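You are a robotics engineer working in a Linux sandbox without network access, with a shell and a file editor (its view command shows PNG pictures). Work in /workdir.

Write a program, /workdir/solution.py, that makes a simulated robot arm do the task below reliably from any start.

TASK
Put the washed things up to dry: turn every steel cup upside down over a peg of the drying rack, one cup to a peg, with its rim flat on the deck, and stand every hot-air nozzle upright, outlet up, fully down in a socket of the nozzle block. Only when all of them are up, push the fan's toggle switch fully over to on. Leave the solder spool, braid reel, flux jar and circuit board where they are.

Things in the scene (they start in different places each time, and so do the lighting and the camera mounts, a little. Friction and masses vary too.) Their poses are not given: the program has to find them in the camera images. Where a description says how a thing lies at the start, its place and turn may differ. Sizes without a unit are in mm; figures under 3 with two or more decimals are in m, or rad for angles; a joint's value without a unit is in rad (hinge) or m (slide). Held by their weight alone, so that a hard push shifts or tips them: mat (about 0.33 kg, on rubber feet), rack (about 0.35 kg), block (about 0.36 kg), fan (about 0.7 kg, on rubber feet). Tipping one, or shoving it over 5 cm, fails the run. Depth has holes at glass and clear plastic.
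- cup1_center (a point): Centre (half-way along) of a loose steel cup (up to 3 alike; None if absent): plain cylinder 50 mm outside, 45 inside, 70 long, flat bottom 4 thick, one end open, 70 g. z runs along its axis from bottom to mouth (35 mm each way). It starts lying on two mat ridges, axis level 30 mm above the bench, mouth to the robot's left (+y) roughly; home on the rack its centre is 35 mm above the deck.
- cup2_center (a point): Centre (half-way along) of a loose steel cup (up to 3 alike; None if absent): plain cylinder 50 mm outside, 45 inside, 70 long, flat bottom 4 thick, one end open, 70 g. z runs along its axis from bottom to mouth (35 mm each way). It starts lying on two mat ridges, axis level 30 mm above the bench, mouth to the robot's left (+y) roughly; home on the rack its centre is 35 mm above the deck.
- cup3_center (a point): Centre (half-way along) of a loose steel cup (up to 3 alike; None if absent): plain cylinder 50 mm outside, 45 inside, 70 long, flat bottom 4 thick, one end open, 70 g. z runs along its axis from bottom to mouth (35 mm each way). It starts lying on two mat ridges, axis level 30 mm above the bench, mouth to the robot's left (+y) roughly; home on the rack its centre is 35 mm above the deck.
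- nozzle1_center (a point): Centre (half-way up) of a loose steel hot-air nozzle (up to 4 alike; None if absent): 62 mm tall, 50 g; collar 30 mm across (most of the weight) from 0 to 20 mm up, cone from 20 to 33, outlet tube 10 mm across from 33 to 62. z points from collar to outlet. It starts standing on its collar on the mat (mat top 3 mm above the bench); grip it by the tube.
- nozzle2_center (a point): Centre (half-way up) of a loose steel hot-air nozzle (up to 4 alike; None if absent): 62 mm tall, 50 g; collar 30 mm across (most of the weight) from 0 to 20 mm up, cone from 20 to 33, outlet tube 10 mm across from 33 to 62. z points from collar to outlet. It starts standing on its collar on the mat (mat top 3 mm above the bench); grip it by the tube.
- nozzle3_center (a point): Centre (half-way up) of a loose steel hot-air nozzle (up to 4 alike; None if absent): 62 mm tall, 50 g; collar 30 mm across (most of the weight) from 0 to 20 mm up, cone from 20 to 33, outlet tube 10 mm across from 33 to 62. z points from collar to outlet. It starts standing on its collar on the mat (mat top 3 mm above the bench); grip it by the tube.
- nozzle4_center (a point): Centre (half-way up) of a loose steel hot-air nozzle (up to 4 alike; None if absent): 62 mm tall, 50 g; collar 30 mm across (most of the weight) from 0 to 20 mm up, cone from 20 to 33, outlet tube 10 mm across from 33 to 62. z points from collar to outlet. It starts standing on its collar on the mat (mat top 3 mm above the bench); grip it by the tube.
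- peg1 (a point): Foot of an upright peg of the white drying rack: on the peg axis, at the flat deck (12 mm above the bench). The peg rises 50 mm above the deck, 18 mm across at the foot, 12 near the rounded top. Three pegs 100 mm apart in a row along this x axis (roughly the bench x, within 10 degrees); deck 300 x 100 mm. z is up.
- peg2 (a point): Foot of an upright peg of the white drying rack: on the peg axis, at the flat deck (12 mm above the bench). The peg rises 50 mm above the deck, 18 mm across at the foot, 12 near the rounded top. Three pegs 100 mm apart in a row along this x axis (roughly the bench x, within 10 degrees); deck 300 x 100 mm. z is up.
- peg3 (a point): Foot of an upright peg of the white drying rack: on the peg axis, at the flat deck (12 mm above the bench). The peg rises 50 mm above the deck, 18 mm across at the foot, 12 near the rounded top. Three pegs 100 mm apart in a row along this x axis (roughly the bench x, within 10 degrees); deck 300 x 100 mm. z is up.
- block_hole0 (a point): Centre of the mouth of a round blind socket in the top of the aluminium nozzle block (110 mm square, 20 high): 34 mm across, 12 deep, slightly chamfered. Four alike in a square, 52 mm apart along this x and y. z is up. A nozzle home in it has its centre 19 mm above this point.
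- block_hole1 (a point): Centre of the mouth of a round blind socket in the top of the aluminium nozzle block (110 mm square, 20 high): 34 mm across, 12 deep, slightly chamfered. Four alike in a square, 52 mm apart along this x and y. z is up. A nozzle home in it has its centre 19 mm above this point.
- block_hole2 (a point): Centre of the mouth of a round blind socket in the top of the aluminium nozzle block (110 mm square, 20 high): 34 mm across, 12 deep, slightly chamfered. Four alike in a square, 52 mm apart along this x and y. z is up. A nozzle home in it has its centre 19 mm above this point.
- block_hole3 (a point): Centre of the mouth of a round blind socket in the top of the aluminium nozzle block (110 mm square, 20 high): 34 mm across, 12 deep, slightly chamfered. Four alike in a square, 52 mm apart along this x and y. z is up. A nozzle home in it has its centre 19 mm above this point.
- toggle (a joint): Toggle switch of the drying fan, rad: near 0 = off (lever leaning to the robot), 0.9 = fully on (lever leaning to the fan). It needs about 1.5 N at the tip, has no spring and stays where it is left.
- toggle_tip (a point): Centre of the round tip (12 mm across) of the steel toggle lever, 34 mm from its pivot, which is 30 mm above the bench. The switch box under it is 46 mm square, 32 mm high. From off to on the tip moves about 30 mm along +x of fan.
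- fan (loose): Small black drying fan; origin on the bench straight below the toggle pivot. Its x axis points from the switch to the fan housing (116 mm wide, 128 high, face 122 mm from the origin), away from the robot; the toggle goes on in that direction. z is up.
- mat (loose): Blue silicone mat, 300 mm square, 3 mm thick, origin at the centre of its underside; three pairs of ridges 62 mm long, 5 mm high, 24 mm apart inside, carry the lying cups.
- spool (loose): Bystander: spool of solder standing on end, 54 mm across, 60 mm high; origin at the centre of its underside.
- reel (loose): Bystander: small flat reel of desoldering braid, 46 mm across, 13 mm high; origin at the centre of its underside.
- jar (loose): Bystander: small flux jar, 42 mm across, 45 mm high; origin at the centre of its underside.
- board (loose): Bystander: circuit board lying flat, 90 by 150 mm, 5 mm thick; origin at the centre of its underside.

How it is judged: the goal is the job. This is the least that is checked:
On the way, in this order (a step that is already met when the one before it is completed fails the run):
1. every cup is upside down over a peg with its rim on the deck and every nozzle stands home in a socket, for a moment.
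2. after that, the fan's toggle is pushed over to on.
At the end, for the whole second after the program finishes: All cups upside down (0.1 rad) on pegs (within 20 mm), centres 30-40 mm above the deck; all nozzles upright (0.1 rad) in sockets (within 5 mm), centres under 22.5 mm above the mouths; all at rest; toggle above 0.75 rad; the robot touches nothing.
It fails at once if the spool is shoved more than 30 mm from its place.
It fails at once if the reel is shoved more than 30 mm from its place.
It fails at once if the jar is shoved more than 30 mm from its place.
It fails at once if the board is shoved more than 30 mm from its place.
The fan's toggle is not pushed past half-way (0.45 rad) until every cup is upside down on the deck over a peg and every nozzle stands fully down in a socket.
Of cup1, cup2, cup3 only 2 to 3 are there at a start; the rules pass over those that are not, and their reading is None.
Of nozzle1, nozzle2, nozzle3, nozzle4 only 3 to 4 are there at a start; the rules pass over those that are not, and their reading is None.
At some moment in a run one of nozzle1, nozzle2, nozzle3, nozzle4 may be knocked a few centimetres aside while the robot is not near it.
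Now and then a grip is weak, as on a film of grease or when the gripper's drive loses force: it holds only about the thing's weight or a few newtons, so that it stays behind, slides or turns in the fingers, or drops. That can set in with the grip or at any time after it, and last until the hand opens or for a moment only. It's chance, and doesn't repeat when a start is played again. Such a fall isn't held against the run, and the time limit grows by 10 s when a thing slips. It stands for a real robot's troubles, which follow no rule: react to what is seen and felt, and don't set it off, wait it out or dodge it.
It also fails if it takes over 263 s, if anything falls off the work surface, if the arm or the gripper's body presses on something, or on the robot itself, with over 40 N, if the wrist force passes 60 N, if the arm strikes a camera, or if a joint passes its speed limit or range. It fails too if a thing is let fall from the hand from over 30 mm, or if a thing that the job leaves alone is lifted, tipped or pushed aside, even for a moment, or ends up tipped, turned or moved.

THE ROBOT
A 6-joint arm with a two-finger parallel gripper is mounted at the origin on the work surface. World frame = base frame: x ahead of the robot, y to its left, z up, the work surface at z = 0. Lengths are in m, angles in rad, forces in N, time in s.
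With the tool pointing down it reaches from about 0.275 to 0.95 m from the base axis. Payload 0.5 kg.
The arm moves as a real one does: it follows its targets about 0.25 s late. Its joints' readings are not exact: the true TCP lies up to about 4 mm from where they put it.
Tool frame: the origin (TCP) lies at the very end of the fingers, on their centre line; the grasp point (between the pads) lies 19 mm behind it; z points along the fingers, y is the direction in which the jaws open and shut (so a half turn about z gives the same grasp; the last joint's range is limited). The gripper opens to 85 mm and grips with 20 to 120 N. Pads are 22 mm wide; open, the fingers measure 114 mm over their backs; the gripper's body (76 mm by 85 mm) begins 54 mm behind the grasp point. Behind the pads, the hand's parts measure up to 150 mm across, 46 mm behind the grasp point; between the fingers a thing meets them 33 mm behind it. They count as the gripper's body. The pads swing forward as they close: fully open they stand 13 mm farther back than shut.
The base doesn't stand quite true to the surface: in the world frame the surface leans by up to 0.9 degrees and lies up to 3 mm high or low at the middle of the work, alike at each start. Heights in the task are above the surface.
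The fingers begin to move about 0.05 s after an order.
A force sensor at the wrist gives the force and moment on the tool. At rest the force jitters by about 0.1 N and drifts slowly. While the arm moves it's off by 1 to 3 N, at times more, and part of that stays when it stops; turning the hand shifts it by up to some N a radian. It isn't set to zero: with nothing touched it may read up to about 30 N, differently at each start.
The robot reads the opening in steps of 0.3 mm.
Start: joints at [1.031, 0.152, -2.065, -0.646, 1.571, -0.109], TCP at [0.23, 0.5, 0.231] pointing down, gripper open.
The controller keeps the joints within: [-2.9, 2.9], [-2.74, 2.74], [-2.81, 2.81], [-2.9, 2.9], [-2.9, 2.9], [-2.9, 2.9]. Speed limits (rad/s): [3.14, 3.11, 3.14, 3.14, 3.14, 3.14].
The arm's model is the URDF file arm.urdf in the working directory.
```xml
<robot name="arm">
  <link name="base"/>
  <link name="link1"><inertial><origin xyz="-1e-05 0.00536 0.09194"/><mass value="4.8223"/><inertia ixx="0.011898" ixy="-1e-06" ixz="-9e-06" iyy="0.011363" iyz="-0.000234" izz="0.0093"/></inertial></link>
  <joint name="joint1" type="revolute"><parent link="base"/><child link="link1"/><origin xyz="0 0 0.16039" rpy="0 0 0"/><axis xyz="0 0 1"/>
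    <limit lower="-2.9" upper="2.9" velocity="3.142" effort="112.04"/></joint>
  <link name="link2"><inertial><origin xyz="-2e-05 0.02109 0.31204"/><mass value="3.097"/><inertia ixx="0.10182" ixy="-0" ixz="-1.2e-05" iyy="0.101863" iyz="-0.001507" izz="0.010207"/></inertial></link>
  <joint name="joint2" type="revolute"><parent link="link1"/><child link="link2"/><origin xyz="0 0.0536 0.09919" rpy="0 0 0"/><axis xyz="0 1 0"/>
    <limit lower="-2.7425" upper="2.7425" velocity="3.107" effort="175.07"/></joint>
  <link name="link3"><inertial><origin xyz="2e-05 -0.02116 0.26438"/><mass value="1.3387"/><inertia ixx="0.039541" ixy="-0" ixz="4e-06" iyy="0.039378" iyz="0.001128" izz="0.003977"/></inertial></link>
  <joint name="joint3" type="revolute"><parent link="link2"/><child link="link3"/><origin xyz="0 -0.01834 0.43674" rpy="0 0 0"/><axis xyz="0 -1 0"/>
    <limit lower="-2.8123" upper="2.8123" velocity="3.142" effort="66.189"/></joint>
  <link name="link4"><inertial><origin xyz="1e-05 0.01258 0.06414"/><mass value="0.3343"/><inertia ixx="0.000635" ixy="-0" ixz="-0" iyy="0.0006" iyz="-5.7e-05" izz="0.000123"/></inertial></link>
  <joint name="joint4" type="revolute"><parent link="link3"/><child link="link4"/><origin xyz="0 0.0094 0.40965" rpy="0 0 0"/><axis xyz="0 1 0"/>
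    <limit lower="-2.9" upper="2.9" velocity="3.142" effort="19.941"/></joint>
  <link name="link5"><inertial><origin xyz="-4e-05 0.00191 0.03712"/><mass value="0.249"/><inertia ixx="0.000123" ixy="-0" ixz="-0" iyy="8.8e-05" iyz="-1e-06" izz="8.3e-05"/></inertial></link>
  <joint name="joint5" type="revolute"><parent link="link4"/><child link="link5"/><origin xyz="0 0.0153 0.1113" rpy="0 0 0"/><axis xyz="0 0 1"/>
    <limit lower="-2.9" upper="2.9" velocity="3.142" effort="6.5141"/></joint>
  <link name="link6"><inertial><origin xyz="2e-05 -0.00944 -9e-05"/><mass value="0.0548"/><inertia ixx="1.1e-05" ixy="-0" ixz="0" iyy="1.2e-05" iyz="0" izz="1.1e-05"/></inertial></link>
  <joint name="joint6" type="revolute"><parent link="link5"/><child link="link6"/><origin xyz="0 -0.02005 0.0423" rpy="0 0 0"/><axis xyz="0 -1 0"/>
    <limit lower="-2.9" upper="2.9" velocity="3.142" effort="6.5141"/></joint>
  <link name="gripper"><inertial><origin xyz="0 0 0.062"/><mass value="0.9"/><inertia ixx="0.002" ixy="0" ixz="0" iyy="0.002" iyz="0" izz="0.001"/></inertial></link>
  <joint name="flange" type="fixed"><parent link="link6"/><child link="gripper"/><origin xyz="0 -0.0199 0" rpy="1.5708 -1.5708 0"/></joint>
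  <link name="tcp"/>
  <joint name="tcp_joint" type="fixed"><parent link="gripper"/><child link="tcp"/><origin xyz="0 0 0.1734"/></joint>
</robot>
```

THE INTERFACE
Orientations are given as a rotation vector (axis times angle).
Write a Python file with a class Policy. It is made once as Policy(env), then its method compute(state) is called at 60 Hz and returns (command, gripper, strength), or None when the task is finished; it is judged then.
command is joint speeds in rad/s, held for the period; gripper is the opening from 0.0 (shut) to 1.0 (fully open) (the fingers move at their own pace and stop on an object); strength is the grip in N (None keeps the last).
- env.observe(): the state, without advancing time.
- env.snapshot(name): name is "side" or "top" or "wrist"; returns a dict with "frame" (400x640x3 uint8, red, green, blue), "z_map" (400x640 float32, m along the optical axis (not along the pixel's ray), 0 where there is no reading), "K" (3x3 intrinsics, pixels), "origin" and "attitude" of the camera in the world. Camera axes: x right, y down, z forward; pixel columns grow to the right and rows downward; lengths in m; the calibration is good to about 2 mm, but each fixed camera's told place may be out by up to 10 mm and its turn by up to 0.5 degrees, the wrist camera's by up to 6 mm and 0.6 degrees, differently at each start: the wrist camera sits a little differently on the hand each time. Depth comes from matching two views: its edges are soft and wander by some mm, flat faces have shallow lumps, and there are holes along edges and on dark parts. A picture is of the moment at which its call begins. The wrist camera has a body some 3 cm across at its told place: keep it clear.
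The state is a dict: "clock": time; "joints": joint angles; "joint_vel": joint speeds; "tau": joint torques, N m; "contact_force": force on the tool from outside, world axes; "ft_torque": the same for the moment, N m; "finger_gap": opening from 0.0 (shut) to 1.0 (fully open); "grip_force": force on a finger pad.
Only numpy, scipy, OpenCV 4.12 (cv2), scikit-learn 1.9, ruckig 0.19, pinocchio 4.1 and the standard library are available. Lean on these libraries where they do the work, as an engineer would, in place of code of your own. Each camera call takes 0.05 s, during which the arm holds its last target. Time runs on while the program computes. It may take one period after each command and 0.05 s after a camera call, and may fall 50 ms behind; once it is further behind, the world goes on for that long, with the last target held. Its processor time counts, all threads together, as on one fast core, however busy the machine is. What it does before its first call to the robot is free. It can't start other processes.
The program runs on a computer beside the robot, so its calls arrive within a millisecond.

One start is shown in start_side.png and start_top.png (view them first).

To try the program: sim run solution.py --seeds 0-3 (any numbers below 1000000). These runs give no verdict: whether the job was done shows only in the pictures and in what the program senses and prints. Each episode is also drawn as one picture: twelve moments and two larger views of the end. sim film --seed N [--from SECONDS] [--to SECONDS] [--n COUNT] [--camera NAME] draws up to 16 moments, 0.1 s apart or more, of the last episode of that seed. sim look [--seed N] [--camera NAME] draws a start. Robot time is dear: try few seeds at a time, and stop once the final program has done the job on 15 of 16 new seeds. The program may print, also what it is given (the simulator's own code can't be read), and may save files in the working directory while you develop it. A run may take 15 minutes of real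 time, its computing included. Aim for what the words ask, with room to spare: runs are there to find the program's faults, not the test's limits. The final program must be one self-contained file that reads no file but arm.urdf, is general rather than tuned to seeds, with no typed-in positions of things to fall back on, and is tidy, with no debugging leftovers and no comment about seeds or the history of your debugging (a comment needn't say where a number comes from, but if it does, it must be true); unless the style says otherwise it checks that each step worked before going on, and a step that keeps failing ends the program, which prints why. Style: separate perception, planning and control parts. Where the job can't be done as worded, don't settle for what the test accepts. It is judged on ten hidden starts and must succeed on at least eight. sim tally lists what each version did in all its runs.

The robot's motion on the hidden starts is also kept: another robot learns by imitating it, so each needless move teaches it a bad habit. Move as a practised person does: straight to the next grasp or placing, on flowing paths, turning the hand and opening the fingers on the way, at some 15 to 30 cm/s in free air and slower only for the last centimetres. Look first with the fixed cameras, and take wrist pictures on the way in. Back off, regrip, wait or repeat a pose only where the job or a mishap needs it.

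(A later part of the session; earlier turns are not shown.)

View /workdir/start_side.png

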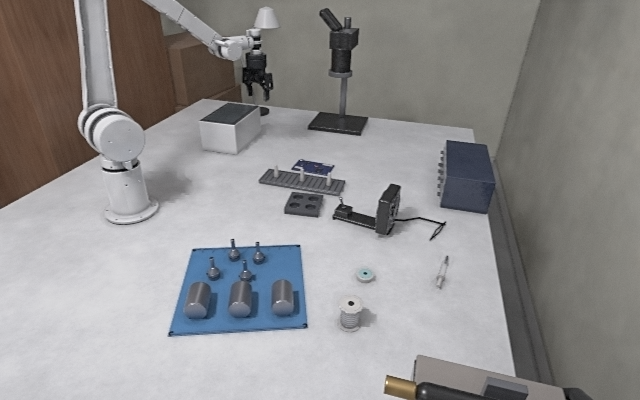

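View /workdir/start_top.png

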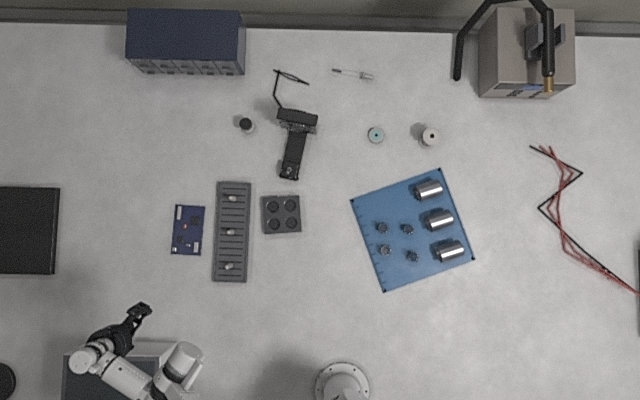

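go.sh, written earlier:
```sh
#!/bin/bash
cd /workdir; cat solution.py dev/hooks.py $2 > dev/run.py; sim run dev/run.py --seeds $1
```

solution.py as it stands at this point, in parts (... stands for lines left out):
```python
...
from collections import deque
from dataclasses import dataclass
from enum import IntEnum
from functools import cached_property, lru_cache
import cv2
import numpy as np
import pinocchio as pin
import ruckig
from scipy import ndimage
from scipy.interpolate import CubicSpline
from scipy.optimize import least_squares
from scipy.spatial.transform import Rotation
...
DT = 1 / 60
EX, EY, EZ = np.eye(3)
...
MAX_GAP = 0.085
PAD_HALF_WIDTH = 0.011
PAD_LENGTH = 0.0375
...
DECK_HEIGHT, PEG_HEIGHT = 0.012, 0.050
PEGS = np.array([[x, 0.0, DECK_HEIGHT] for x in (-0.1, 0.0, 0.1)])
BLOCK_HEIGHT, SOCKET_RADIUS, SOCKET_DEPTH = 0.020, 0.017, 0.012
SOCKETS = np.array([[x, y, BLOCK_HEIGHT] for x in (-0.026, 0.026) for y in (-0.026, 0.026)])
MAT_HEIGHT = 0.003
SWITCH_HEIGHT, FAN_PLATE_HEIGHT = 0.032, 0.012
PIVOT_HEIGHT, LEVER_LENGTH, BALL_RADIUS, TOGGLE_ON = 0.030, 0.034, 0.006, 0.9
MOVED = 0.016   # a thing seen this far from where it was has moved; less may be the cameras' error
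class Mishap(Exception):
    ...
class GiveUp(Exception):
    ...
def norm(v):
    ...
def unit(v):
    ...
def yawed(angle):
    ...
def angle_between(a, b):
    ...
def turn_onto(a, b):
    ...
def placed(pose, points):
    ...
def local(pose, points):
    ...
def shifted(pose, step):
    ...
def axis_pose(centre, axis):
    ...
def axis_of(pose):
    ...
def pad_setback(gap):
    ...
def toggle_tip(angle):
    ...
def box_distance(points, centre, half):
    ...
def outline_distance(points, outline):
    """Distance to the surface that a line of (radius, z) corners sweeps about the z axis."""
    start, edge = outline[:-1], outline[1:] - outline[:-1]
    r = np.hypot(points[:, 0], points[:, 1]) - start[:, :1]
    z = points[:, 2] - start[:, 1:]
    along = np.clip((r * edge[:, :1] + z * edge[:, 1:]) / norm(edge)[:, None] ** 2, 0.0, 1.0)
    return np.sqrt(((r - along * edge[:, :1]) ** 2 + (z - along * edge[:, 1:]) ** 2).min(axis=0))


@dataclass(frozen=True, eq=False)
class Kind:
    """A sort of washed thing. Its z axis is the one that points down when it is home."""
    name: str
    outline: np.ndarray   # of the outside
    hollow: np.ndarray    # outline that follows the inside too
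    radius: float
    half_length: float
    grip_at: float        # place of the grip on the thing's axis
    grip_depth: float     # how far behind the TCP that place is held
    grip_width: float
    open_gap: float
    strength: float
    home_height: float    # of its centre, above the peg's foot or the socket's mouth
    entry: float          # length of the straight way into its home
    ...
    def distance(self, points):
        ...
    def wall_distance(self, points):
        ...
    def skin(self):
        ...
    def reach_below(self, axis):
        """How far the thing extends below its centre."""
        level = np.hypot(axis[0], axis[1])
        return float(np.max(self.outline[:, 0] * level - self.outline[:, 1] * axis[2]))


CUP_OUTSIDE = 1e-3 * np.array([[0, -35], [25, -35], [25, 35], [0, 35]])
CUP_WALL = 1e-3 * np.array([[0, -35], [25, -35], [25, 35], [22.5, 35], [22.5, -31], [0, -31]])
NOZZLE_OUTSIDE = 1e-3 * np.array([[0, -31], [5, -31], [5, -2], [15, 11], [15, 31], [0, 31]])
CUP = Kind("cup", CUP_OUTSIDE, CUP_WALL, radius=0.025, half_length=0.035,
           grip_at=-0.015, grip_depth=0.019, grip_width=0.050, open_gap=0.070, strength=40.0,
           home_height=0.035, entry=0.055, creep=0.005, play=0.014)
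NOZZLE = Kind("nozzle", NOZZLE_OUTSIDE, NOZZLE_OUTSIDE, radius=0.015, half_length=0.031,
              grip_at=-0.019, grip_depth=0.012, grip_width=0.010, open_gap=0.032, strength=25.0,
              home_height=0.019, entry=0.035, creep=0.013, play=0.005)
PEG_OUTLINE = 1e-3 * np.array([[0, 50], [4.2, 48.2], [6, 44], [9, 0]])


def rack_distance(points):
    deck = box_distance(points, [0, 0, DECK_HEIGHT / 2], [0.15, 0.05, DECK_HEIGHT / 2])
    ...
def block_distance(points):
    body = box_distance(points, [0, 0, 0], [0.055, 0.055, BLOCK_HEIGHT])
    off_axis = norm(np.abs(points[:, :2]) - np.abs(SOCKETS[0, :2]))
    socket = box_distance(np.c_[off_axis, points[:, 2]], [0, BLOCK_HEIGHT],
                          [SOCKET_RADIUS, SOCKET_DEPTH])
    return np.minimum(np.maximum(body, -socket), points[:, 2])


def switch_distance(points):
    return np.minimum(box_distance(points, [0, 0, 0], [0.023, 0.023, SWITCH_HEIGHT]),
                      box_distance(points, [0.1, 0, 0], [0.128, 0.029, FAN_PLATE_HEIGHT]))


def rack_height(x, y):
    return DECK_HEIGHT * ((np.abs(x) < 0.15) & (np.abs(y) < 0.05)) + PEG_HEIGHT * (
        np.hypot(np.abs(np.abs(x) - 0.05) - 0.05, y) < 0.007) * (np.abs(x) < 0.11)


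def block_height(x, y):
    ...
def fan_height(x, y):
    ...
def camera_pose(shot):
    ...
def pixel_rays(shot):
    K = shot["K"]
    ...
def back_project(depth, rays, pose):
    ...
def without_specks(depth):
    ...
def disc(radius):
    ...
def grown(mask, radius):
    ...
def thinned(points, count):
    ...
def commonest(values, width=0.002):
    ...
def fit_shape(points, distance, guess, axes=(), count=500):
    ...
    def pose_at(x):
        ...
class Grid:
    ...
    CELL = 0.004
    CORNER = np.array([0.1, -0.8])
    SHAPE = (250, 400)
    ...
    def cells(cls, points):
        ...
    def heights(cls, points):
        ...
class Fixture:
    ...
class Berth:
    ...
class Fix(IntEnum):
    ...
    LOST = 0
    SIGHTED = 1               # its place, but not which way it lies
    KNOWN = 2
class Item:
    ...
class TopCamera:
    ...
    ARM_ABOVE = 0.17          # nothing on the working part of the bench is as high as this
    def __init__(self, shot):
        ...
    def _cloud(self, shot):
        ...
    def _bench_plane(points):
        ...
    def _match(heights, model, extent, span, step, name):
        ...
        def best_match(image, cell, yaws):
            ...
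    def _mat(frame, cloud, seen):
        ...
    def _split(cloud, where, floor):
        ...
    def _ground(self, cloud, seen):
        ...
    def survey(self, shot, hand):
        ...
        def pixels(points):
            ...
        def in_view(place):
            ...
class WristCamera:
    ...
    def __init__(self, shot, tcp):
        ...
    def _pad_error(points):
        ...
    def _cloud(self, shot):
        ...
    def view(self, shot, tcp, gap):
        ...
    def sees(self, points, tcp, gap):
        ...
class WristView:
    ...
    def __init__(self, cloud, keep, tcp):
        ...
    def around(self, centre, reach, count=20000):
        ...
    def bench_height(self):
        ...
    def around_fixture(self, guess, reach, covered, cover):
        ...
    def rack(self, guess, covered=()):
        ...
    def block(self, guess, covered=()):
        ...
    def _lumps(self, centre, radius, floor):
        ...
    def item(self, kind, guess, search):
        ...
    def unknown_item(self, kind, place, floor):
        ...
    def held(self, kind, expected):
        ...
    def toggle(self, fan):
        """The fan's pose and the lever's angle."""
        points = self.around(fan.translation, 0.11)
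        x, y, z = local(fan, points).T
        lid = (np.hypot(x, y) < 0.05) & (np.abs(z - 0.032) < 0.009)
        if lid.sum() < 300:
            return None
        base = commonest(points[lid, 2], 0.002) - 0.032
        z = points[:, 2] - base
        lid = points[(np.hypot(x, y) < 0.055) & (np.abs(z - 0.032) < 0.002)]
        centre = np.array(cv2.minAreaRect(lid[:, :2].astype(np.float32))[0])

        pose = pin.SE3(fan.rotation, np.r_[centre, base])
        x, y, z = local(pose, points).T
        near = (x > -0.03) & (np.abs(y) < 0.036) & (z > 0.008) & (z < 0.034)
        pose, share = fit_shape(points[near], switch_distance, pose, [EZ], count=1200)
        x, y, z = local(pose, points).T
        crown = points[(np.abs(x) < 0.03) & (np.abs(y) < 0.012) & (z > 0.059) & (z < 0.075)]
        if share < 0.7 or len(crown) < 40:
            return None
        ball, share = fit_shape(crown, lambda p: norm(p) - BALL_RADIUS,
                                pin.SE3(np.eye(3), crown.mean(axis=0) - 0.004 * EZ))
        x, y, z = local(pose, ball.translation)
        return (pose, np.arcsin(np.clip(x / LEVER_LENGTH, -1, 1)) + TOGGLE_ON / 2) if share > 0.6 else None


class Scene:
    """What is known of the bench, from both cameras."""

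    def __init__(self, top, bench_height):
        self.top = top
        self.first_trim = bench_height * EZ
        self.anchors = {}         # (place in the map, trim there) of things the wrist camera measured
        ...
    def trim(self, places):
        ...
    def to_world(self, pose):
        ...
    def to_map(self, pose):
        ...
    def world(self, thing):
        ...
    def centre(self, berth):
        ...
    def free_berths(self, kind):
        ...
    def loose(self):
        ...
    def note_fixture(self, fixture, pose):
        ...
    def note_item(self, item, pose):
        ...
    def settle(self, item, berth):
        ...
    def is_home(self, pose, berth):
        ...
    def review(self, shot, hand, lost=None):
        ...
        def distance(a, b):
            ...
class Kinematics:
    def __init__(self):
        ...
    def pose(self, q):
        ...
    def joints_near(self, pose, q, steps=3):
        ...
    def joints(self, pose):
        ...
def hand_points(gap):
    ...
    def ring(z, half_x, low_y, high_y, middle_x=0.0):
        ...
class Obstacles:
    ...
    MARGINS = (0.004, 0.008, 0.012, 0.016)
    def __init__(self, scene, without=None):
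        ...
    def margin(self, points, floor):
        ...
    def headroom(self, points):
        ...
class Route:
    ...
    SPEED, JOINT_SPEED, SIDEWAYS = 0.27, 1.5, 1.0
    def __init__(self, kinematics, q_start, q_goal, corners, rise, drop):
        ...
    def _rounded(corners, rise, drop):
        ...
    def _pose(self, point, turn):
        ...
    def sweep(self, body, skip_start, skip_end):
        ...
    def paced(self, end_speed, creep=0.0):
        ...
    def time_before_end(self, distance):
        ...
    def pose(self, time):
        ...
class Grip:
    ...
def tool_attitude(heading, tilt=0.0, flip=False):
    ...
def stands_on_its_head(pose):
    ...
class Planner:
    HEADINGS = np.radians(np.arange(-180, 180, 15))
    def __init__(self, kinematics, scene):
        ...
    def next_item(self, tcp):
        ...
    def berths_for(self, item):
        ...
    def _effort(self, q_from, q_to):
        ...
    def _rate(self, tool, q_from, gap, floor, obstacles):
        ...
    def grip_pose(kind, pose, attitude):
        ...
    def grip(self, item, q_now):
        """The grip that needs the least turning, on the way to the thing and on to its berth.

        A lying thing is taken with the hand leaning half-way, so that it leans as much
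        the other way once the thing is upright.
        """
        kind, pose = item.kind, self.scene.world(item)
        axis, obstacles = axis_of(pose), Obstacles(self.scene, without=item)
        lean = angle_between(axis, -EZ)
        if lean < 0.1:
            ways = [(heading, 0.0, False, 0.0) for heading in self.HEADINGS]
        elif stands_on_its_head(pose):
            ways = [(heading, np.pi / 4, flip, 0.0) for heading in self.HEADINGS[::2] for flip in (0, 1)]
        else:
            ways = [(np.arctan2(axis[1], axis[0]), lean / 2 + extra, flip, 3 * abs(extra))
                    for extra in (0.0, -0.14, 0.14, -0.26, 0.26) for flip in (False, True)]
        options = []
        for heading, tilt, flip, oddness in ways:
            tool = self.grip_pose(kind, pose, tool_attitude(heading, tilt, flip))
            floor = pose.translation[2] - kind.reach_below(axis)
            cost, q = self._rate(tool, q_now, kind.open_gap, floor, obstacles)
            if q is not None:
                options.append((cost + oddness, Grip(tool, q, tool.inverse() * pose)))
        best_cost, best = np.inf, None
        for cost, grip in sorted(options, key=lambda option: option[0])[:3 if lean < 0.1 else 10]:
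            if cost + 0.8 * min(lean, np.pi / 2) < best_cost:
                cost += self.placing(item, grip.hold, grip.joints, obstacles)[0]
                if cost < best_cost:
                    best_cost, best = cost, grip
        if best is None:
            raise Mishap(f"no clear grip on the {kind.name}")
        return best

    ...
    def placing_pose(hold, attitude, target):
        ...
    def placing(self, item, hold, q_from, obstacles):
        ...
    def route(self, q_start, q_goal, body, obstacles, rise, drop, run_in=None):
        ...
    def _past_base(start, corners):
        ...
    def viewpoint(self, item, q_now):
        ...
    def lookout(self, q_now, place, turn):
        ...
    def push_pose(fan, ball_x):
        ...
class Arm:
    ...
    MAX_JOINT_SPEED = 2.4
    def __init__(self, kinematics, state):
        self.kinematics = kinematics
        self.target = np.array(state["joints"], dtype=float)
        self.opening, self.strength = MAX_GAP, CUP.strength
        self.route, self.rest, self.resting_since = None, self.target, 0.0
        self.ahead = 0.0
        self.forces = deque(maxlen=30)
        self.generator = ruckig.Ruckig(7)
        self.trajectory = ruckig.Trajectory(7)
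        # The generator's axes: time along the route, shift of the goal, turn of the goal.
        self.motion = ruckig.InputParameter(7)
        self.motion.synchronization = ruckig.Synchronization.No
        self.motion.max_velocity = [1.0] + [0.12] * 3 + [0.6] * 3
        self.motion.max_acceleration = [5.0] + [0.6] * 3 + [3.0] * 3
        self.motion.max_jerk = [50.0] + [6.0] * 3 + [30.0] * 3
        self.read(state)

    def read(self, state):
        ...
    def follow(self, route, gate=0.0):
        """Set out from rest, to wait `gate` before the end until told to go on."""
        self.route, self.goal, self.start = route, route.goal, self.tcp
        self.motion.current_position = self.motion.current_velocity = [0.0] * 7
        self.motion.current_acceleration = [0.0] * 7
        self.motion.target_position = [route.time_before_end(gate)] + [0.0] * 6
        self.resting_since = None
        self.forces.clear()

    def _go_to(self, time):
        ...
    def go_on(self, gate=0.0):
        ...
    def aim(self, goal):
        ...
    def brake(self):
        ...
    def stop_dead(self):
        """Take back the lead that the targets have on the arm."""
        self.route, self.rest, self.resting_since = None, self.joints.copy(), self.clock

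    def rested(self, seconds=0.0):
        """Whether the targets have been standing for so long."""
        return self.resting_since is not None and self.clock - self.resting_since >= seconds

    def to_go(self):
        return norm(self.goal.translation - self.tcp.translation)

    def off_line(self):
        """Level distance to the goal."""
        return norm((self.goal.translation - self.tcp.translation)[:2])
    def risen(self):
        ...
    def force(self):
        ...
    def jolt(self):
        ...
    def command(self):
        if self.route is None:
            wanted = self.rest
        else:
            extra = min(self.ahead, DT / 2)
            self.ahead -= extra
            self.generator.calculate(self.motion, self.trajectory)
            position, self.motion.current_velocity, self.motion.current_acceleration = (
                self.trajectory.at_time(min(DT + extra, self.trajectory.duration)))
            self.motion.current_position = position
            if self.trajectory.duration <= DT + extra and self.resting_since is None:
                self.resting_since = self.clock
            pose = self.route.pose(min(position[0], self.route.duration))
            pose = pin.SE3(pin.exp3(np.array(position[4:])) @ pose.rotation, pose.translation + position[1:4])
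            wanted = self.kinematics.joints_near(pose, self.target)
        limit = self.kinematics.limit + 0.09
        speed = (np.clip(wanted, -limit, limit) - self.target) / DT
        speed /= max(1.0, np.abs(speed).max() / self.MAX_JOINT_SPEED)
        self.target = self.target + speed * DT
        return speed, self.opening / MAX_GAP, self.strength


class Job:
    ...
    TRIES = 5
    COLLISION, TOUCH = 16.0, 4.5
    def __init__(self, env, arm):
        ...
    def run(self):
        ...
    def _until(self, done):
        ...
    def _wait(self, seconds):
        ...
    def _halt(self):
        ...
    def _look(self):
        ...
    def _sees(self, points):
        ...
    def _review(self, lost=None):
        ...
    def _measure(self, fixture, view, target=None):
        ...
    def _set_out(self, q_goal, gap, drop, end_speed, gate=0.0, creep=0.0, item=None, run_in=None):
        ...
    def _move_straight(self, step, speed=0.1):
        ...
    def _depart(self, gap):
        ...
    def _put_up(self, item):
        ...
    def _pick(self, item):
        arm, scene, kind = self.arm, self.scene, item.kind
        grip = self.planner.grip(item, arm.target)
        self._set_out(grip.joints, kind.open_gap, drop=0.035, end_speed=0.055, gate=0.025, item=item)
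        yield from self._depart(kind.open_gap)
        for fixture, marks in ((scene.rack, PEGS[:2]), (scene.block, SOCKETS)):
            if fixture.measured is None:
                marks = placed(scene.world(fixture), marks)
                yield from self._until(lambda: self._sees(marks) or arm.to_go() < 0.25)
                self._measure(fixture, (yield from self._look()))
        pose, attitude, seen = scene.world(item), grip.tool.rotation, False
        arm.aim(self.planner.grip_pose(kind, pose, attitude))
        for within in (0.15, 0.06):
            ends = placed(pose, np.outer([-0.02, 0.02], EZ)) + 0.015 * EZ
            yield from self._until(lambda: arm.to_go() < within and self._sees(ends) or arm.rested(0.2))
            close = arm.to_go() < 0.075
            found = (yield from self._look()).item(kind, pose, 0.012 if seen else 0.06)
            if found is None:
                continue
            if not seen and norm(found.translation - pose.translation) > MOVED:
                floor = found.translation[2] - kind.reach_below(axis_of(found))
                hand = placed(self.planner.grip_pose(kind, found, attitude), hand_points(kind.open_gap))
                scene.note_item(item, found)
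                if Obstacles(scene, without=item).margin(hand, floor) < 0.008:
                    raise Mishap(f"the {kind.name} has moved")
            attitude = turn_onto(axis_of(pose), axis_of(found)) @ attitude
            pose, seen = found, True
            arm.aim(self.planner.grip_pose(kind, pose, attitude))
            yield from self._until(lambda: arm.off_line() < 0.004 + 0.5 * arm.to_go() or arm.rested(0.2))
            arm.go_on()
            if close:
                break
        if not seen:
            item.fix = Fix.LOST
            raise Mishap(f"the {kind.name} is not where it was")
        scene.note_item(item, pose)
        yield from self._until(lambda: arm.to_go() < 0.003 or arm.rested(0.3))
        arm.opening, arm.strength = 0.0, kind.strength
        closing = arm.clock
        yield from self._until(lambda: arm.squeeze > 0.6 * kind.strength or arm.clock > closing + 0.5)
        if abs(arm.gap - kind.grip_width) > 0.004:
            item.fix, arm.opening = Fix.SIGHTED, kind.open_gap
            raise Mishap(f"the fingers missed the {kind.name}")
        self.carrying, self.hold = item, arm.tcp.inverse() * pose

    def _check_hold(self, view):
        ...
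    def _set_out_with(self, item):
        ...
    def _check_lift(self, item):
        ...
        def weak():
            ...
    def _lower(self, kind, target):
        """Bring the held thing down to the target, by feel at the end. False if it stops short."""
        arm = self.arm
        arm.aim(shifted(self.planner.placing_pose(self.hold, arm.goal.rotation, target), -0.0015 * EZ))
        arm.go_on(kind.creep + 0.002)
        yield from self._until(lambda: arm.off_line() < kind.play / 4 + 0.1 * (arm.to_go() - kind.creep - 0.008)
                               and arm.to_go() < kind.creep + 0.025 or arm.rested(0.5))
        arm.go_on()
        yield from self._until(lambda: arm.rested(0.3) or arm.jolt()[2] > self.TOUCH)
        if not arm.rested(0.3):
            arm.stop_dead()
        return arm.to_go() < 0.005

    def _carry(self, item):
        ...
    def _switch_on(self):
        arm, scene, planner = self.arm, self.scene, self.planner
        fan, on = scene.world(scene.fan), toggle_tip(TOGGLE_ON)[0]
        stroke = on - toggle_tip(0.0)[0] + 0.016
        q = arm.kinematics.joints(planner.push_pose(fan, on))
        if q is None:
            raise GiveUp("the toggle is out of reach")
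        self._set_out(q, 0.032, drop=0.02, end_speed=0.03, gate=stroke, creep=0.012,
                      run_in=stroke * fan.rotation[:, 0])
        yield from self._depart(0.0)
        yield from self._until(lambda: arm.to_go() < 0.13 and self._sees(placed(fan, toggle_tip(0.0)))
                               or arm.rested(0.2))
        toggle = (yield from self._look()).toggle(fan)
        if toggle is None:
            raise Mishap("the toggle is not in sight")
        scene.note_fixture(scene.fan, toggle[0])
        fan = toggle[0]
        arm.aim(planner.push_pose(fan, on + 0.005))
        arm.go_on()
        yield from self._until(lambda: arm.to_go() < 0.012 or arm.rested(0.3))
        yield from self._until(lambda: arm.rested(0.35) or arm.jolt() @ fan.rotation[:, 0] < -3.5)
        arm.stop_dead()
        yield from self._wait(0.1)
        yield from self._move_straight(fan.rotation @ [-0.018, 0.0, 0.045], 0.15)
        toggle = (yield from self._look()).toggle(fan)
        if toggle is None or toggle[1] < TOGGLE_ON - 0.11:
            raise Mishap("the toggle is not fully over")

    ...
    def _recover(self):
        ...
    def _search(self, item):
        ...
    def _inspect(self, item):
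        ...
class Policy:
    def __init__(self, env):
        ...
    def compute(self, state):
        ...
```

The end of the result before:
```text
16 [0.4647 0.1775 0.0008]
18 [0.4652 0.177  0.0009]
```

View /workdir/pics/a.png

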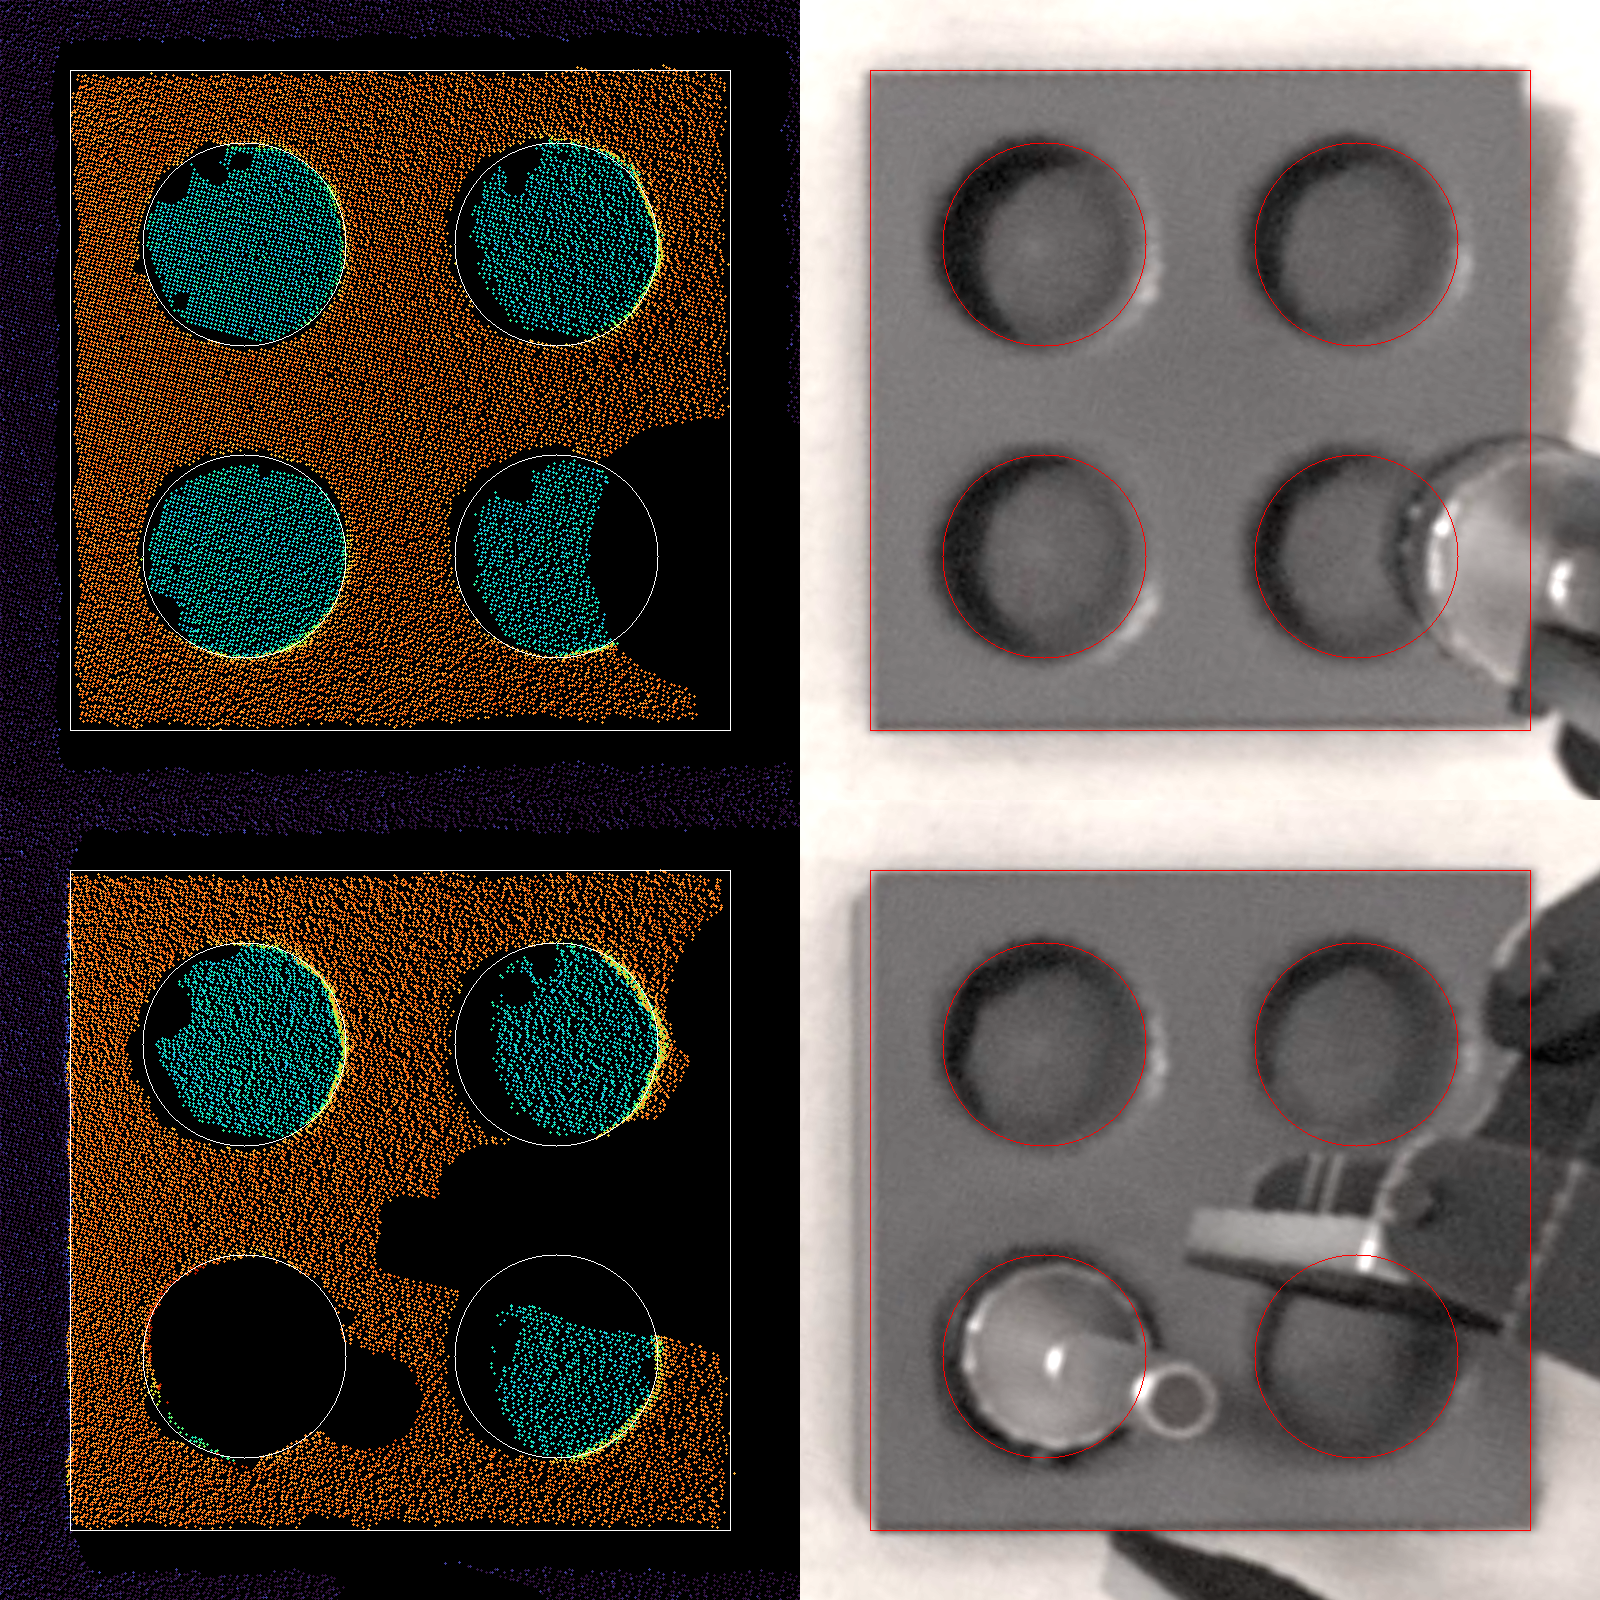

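```bash
cd /workdir; python - <<'E'
exec(open('dev/ed.py').read())
between(S,'def switch_distance','def rack_height','')
between(S,'''        """The fan's pose and the lever's angle."""''','class Scene','''        """The fan's pose, centred on the lid of its switch box, and the lever's angle."""
        points = local(fan, self.around(fan.translation, 0.055))
        lid = points[(norm(points[:, :2]) < 0.05) & (np.abs(points[:, 2] - SWITCH_HEIGHT) < 0.009)]
        if len(lid) < 300:
            return None
        height = commonest(lid[:, 2])
        edges = np.percentile(lid[np.abs(lid[:, 2] - height) < 0.0012, :2], [1, 99], axis=0)
        origin = np.r_[edges.mean(axis=0), height - SWITCH_HEIGHT]
        x, y, z = (points - origin).T
        crown = (points - origin)[(np.abs(x) < 0.03) & (np.abs(y) < 0.012) & (z > 0.059) & (z < 0.075)]
        if np.abs(edges[1] - edges[0] - 0.043).max() > 0.005 or len(crown) < 40:
            return None
        ball, share = fit_shape(crown, lambda p: norm(p) - BALL_RADIUS,
                                pin.SE3(np.eye(3), crown.mean(axis=0) - 0.004 * EZ))
        angle = np.arcsin(np.clip(ball.translation[0] / LEVER_LENGTH, -1, 1)) + TOGGLE_ON / 2
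        return (shifted(fan, fan.rotation @ origin), angle) if share > 0.6 else None


''')
sub(S,'open_gap=0.070','open_gap=0.075')
# heading preference
sub(S,'''            ways = [(heading, 0.0, False, 0.0) for heading in self.HEADINGS]
''','''            # With the camera facing away from the base, the hand hides nothing that lies ahead.
            outward = np.arctan2(pose.translation[1], pose.translation[0]) / 2
            ways = [(heading, 0.0, False, 2.0 * (heading - outward) ** 2) for heading in self.HEADINGS]
''')
sub(S,'''        self._set_out(grip.joints, kind.open_gap, drop=0.035, end_speed=0.055, gate=0.025, item=item)''',
'''        self._set_out(grip.joints, kind.open_gap, drop=0.035, end_speed=0.045, gate=kind.gate, item=item)''')
sub(S,'''    strength: float
''','''    strength: float
    gate: float           # height over the grip that the hand does not pass before it has seen the thing
''')
sub(S,'strength=40.0,\n           home','strength=40.0,\n           gate=0.010, home');sub(S,'strength=25.0,\n              home','strength=25.0,\n              gate=0.026, home')
sub(S,'''            yield from self._until(lambda: arm.off_line() < 0.004 + 0.5 * arm.to_go() or arm.rested(0.2))
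''','''            yield from self._until(lambda: arm.corrected(0.008))
''')
sub(S,'''    def to_go(self):''','''    def corrected(self, within):
        """Whether the targets have taken up the latest correction."""
        return norm(np.subtract(self.motion.target_position, self.motion.current_position)[1:4]) < within

    def to_go(self):''')
sub(S,'''        self.resting_since = None
        self.forces.clear()
''','''        self.resting_since = None
        self.pull = np.zeros(3)
        self.forces.clear()
''')
sub(S,'''            pose = self.route.pose(min(position[0], self.route.duration))
            pose = pin.SE3(pin.exp3(np.array(position[4:])) @ pose.rotation, pose.translation + position[1:4])
''','''            pose = self.route.pose(min(position[0], self.route.duration))
            pose = pin.SE3(pin.exp3(np.array(position[4:])) @ pose.rotation, pose.translation + position[1:4])
            if norm((pose.translation - self.goal.translation)[:2]) < 0.001:
                # On the straight way down, pull against the sideways lag that joint friction leaves.
                off = np.clip((pose.translation - self.tcp.translation) * [1, 1, 0], -0.0015, 0.0015)
                self.pull += (0.8 * off - self.pull) * DT / 0.1
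            pose = shifted(pose, self.pull)
''')
sub(S,'''        yield from self._until(lambda: arm.off_line() < kind.play / 4 + 0.1 * (arm.to_go() - kind.creep - 0.008)
                               and arm.to_go() < kind.creep + 0.025 or arm.rested(0.5))
''','''        yield from self._until(lambda: arm.off_line() < kind.play / 4 + 0.2 * (arm.to_go() - kind.creep)
                               and arm.to_go() < kind.creep + 0.03 or arm.rested(0.5))
''')
sub(S,'end_speed=0.03, gate=stroke, creep=0.012,','end_speed=0.04, gate=stroke, creep=0.025,')
sub(S,'''arm.to_go() < 0.13 and self._sees(placed(fan, toggle_tip(0.0)))
                               or arm.rested(0.2))''','''arm.to_go() < 0.13 and self._sees(box) or arm.rested(0.2))''')
sub(S,'''        yield from self._depart(0.0)
''','''        yield from self._depart(0.0)
        box = placed(fan, np.array([[x, y, SWITCH_HEIGHT] for x in (-0.03, 0.03) for y in (-0.03, 0.03)]))
''')
sub(S,'on + 0.005))','on + 0.0015))')
sub(S,'''        yield from self._until(lambda: arm.to_go() < 0.012 or arm.rested(0.3))
        yield from self._until(lambda: arm.rested(0.35) or arm.jolt() @ fan.rotation[:, 0] < -3.5)
        arm.stop_dead()
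        yield from self._wait(0.1)
''','''        yield from self._until(lambda: arm.rested(0.25))
''')
E
dev/go.sh 10-13; for f in $(ls -t data/run_*.txt | head -4); do echo $f; grep -E "!!|None$" $f | grep -v -E "note_item|stop_dead"; grep -B1 is_home $f | grep item | cut -c1-120; grep toggle $f; done
```

```text
seed 10: ran (57.08 s, 0.4 s of it while the program computed)
  peaks (forces smoothed over 0.04 s; joint_speed as a share of its limit): {'wrist_N': 22.36, 'joint_speed': 0.44}
  printed:
    29.4 s: the nozzle is not fully home
    35.8 s: the nozzle is not fully home
    40.7 s: the nozzle stopped short of its place
    41.1 s: the hand ran into something
    Everything is up and the fan is on.
    /workdir/data/run_5154_611.pkl at 55.4
seed 11: ran (49.7 s, 0.4 s of it while the program computed)
  peaks (forces smoothed over 0.04 s; joint_speed as a share of its limit): {'wrist_N': 5.26, 'joint_speed': 0.38}
  printed:
    25.8 s: the nozzle is not fully home
    36.0 s: the nozzle is not fully home
    43.8 s: the nozzle is not fully home
    Everything is up and the fan is on.
    /workdir/data/run_4831_650.pkl at 48.0
seed 12: ran (67.18 s, 0.35 s of it while the program computed)
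  peaks (forces smoothed over 0.04 s; joint_speed as a share of its limit): {'wrist_N': 8.12, 'joint_speed': 0.36}
  printed:
    23.0 s: the grip on the cup does not hold
    35.1 s: the nozzle is not fully home
    42.5 s: the nozzle is not fully home
    50.0 s: the nozzle is not fully home
    55.0 s: the grip on the nozzle does not hold
    60.5 s: the nozzle is not fully home
    Everything is up and the fan is on.
    /workdir/data/run_4956_804.pkl at 65.5
seed 13: ran (48.81 s, 0.38 s of it while the program computed)
  peaks (forces smoothed over 0.04 s; joint_speed as a share of its limit): {'wrist_N': 22.05, 'joint_speed': 0.39}
  printed:
    28.4 s: the nozzle is not fully home
    33.9 s: the nozzle stopped short of its place
    35.6 s: the nozzle stopped short of its place
    35.9 s: the hand ran into something
    44.5 s: the toggle is not fully over
    Everything is up and the fan is on.
    /workdir/data/run_5125_718.pkl at 47.1
seed 10 drawn, picture: /workdir/pics/film_17_10.png
seed 11 drawn, picture: /workdir/pics/film_17_11.png
seed 12 drawn, picture: /workdir/pics/film_17_12.png
seed 13 drawn, picture: /workdir/pics/film_17_13.png
4 run
data/run_4956_804.txt
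  3.07 block (0ms) -> None
 15.50 rack (4ms) -> None
 21.77 item (4ms) cup [ 529.3 -377.5   28.2] ax [0.149 0.989 0.   ] -> None
 23.00 !! 23.0 s: the grip on the cup does not hold
 35.12 item (20ms) nozzle [608.9 160.   38.6] ax [ 0.  0. -1.] -> None
 35.12 !! 35.1 s: the nozzle is not fully home
 42.50 item (18ms) nozzle [556.8 158.4  39.2] ax [ 0.  0. -1.] -> None
 42.50 !! 42.5 s: the nozzle is not fully home
 49.98 item (16ms) nozzle [610.2 108.4  38.5] ax [ 0.  0. -1.] -> None
 49.98 !! 50.0 s: the nozzle is not fully home
 55.03 !! 55.0 s: the grip on the nozzle does not hold
 60.55 item (24ms) nozzle [559.3 105.4  38.9] ax [ 0.  0. -1.] -> None
 60.55 !! 60.5 s: the nozzle is not fully home
 65.50 !! Everything is up and the fan is on.
  9.35 item (7ms) cup [403.4 273.8  49.3] ax [ 0.  0. -1.] -> [403.8 275.9  49.1] ax [ 0.  0. -1.]
 17.40 item (16ms) cup [503.2 280.4  48.7] ax [ 0.  0. -1.] -> [505.1 282.5  48.4] ax [ 0.  0. -1.]
 28.48 item (12ms) cup [602.9 287.   47.6] ax [ 0.  0. -1.] -> [603.  287.9  47.3] ax [ 0.  0. -1.]
 36.33 note_item (0ms) [609.4 161.1  38.6] ax [-0.037  0.023 -0.999] -> None
 43.92 note_item (0ms) [556.5 159.4  39.1] ax [-0.032  0.026 -0.999] -> None
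 51.25 note_item (0ms) [609.5 109.2  38.6] ax [-0.027  0.022 -0.999] -> None
 62.35 note_item (0ms) [559.5 106.7  37.9] ax [-0.018  0.03  -0.999] -> None
 63.30 toggle (13ms) -> [714.   72.5  -1.9] ax [0. 0. 1.] 0.1262508947949953
 65.50 toggle (11ms) -> [715.1  70.9  -1.6] ax [0. 0. 1.] 0.8945159583458338
data/run_5154_611.txt
  0.00 rack (2ms) -> None
  2.94 rack (0ms) -> None
 14.19 rack (4ms) -> None
 29.41 item (24ms) nozzle [554.5  32.3  37.8] ax [ 0.  0. -1.] -> None
 29.41 !! 29.4 s: the nozzle is not fully home
 35.84 item (24ms) nozzle [502.4  29.5  38.3] ax [ 0.  0. -1.] -> None
 35.84 !! 35.8 s: the nozzle is not fully home
 40.71 !! 40.7 s: the nozzle stopped short of its place
 41.06 !! 41.1 s: the hand ran into something
 55.36 !! Everything is up and the fan is on.
  8.89 item (12ms) cup [456.  218.5  47.6] ax [ 0.  0. -1.] -> [455.7 218.8  47.8] ax [ 0.  0. -1.]
 16.06 item (16ms) cup [555.7 210.8  47.1] ax [ 0.  0. -1.] -> [557.1 212.5  47. ] ax [ 0.  0. -1.]
 23.46 item (13ms) cup [655.4 203.   46.4] ax [ 0.  0. -1.] -> [655.8 203.7  46.1] ax [ 0.  0. -1.]
 30.81 note_item (0ms) [554.6  33.7  38. ] ax [-0.031  0.013 -0.999] -> None
 36.92 note_item (0ms) [501.9  31.2  38.3] ax [-0.021  0.036 -0.999] -> None
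 46.44 note_item (0ms) [558.5 -18.1  35.9] ax [-0.025  0.023 -0.999] -> None
 52.27 item (24ms) nozzle [504.2 -20.5  38. ] ax [ 0.  0. -1.] -> [504.6 -21.3  37.1] ax [ 0.  0. -1.]
 52.89 toggle (12ms) -> [703.1  69.1  -2.3] ax [0. 0. 1.] 0.03483796217432222
 55.36 toggle (8ms) -> [703.6  66.2  -2.2] ax [0. 0. 1.] 0.881253424924259
data/run_4831_650.txt
 25.77 item (16ms) nozzle [510.1  71.5  38.9] ax [ 0.  0. -1.] -> None
 25.77 !! 25.8 s: the nozzle is not fully home
 36.01 item (16ms) nozzle [457.   74.5  39.3] ax [ 0.  0. -1.] -> None
 36.01 !! 36.0 s: the nozzle is not fully home
 43.81 item (24ms) nozzle [506.7  19.4  38.7] ax [ 0.  0. -1.] -> None
 43.81 !! 43.8 s: the nozzle is not fully home
 47.96 !! Everything is up and the fan is on.
  9.38 item (8ms) cup [365.9 387.8  50.1] ax [ 0.  0. -1.] -> [366.2 388.2  50.7] ax [ 0.  0. -1.]
 18.82 item (16ms) cup [465.6 380.3  49.4] ax [ 0.  0. -1.] -> [465.7 380.6  49.7] ax [ 0.  0. -1.]
 27.69 note_item (0ms) [364.7 388.4  48.7] ax [-0.02  -0.005 -1.   ] -> None
 29.18 note_item (0ms) [510.2  70.7  39.3] ax [ 0.012 -0.009 -1.   ] -> None
 37.51 note_item (0ms) [457.   74.1  38.5] ax [-0.03   0.014 -0.999] -> None
 45.29 note_item (0ms) [507.2  18.   39. ] ax [-0.016 -0.006 -1.   ] -> None
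 45.73 toggle (12ms) -> [616.  109.   -1.2] ax [0. 0. 1.] 0.12609261568069285
 47.96 toggle (12ms) -> [617.7 107.5  -0.6] ax [0. 0. 1.] 0.8773687436890463
data/run_5125_718.txt
 28.36 item (20ms) nozzle [468.2  54.1  39.4] ax [ 0.  0. -1.] -> None
 28.36 !! 28.4 s: the nozzle is not fully home
 33.89 !! 33.9 s: the nozzle stopped short of its place
 35.56 !! 35.6 s: the nozzle stopped short of its place
 35.92 !! 35.9 s: the hand ran into something
 44.52 !! 44.5 s: the toggle is not fully over
 47.11 !! Everything is up and the fan is on.
  9.28 item (12ms) cup [376.9 223.8  49.4] ax [ 0.  0. -1.] -> [375.9 224.4  49.2] ax [ 0.  0. -1.]
 17.02 item (12ms) cup [476.4 214.1  48.9] ax [ 0.  0. -1.] -> [476.4 214.7  48.6] ax [ 0.  0. -1.]
 22.86 item (21ms) nozzle [520.9  59.8  39.1] ax [ 0.  0. -1.] -> [521.9  60.4  38.1] ax [ 0.  0. -1.]
 29.64 note_item (0ms) [469.9  54.3  38.9] ax [ 0.006 -0.005 -1.   ] -> None
 41.21 note_item (0ms) [528.6   7.8  39. ] ax [-0.025  0.    -1.   ] -> None
 42.31 toggle (4ms) -> [707.6  -9.5  -1.5] ax [0. 0. 1.] 0.021623004748244246
 44.52 toggle (8ms) -> [734.7 -20.3  -1.8] ax [0. 0. 1.] 0.08738443701640086
 44.52 !! 44.5 s: the toggle is not fully over
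 44.64 toggle (8ms) -> [734.7 -20.6  -1.8] ax [0. 0. 1.] 0.09003094484851354
 47.11 toggle (8ms) -> [736.7 -22.   -1.8] ax [0. 0. 1.] 0.8854255444967469
```

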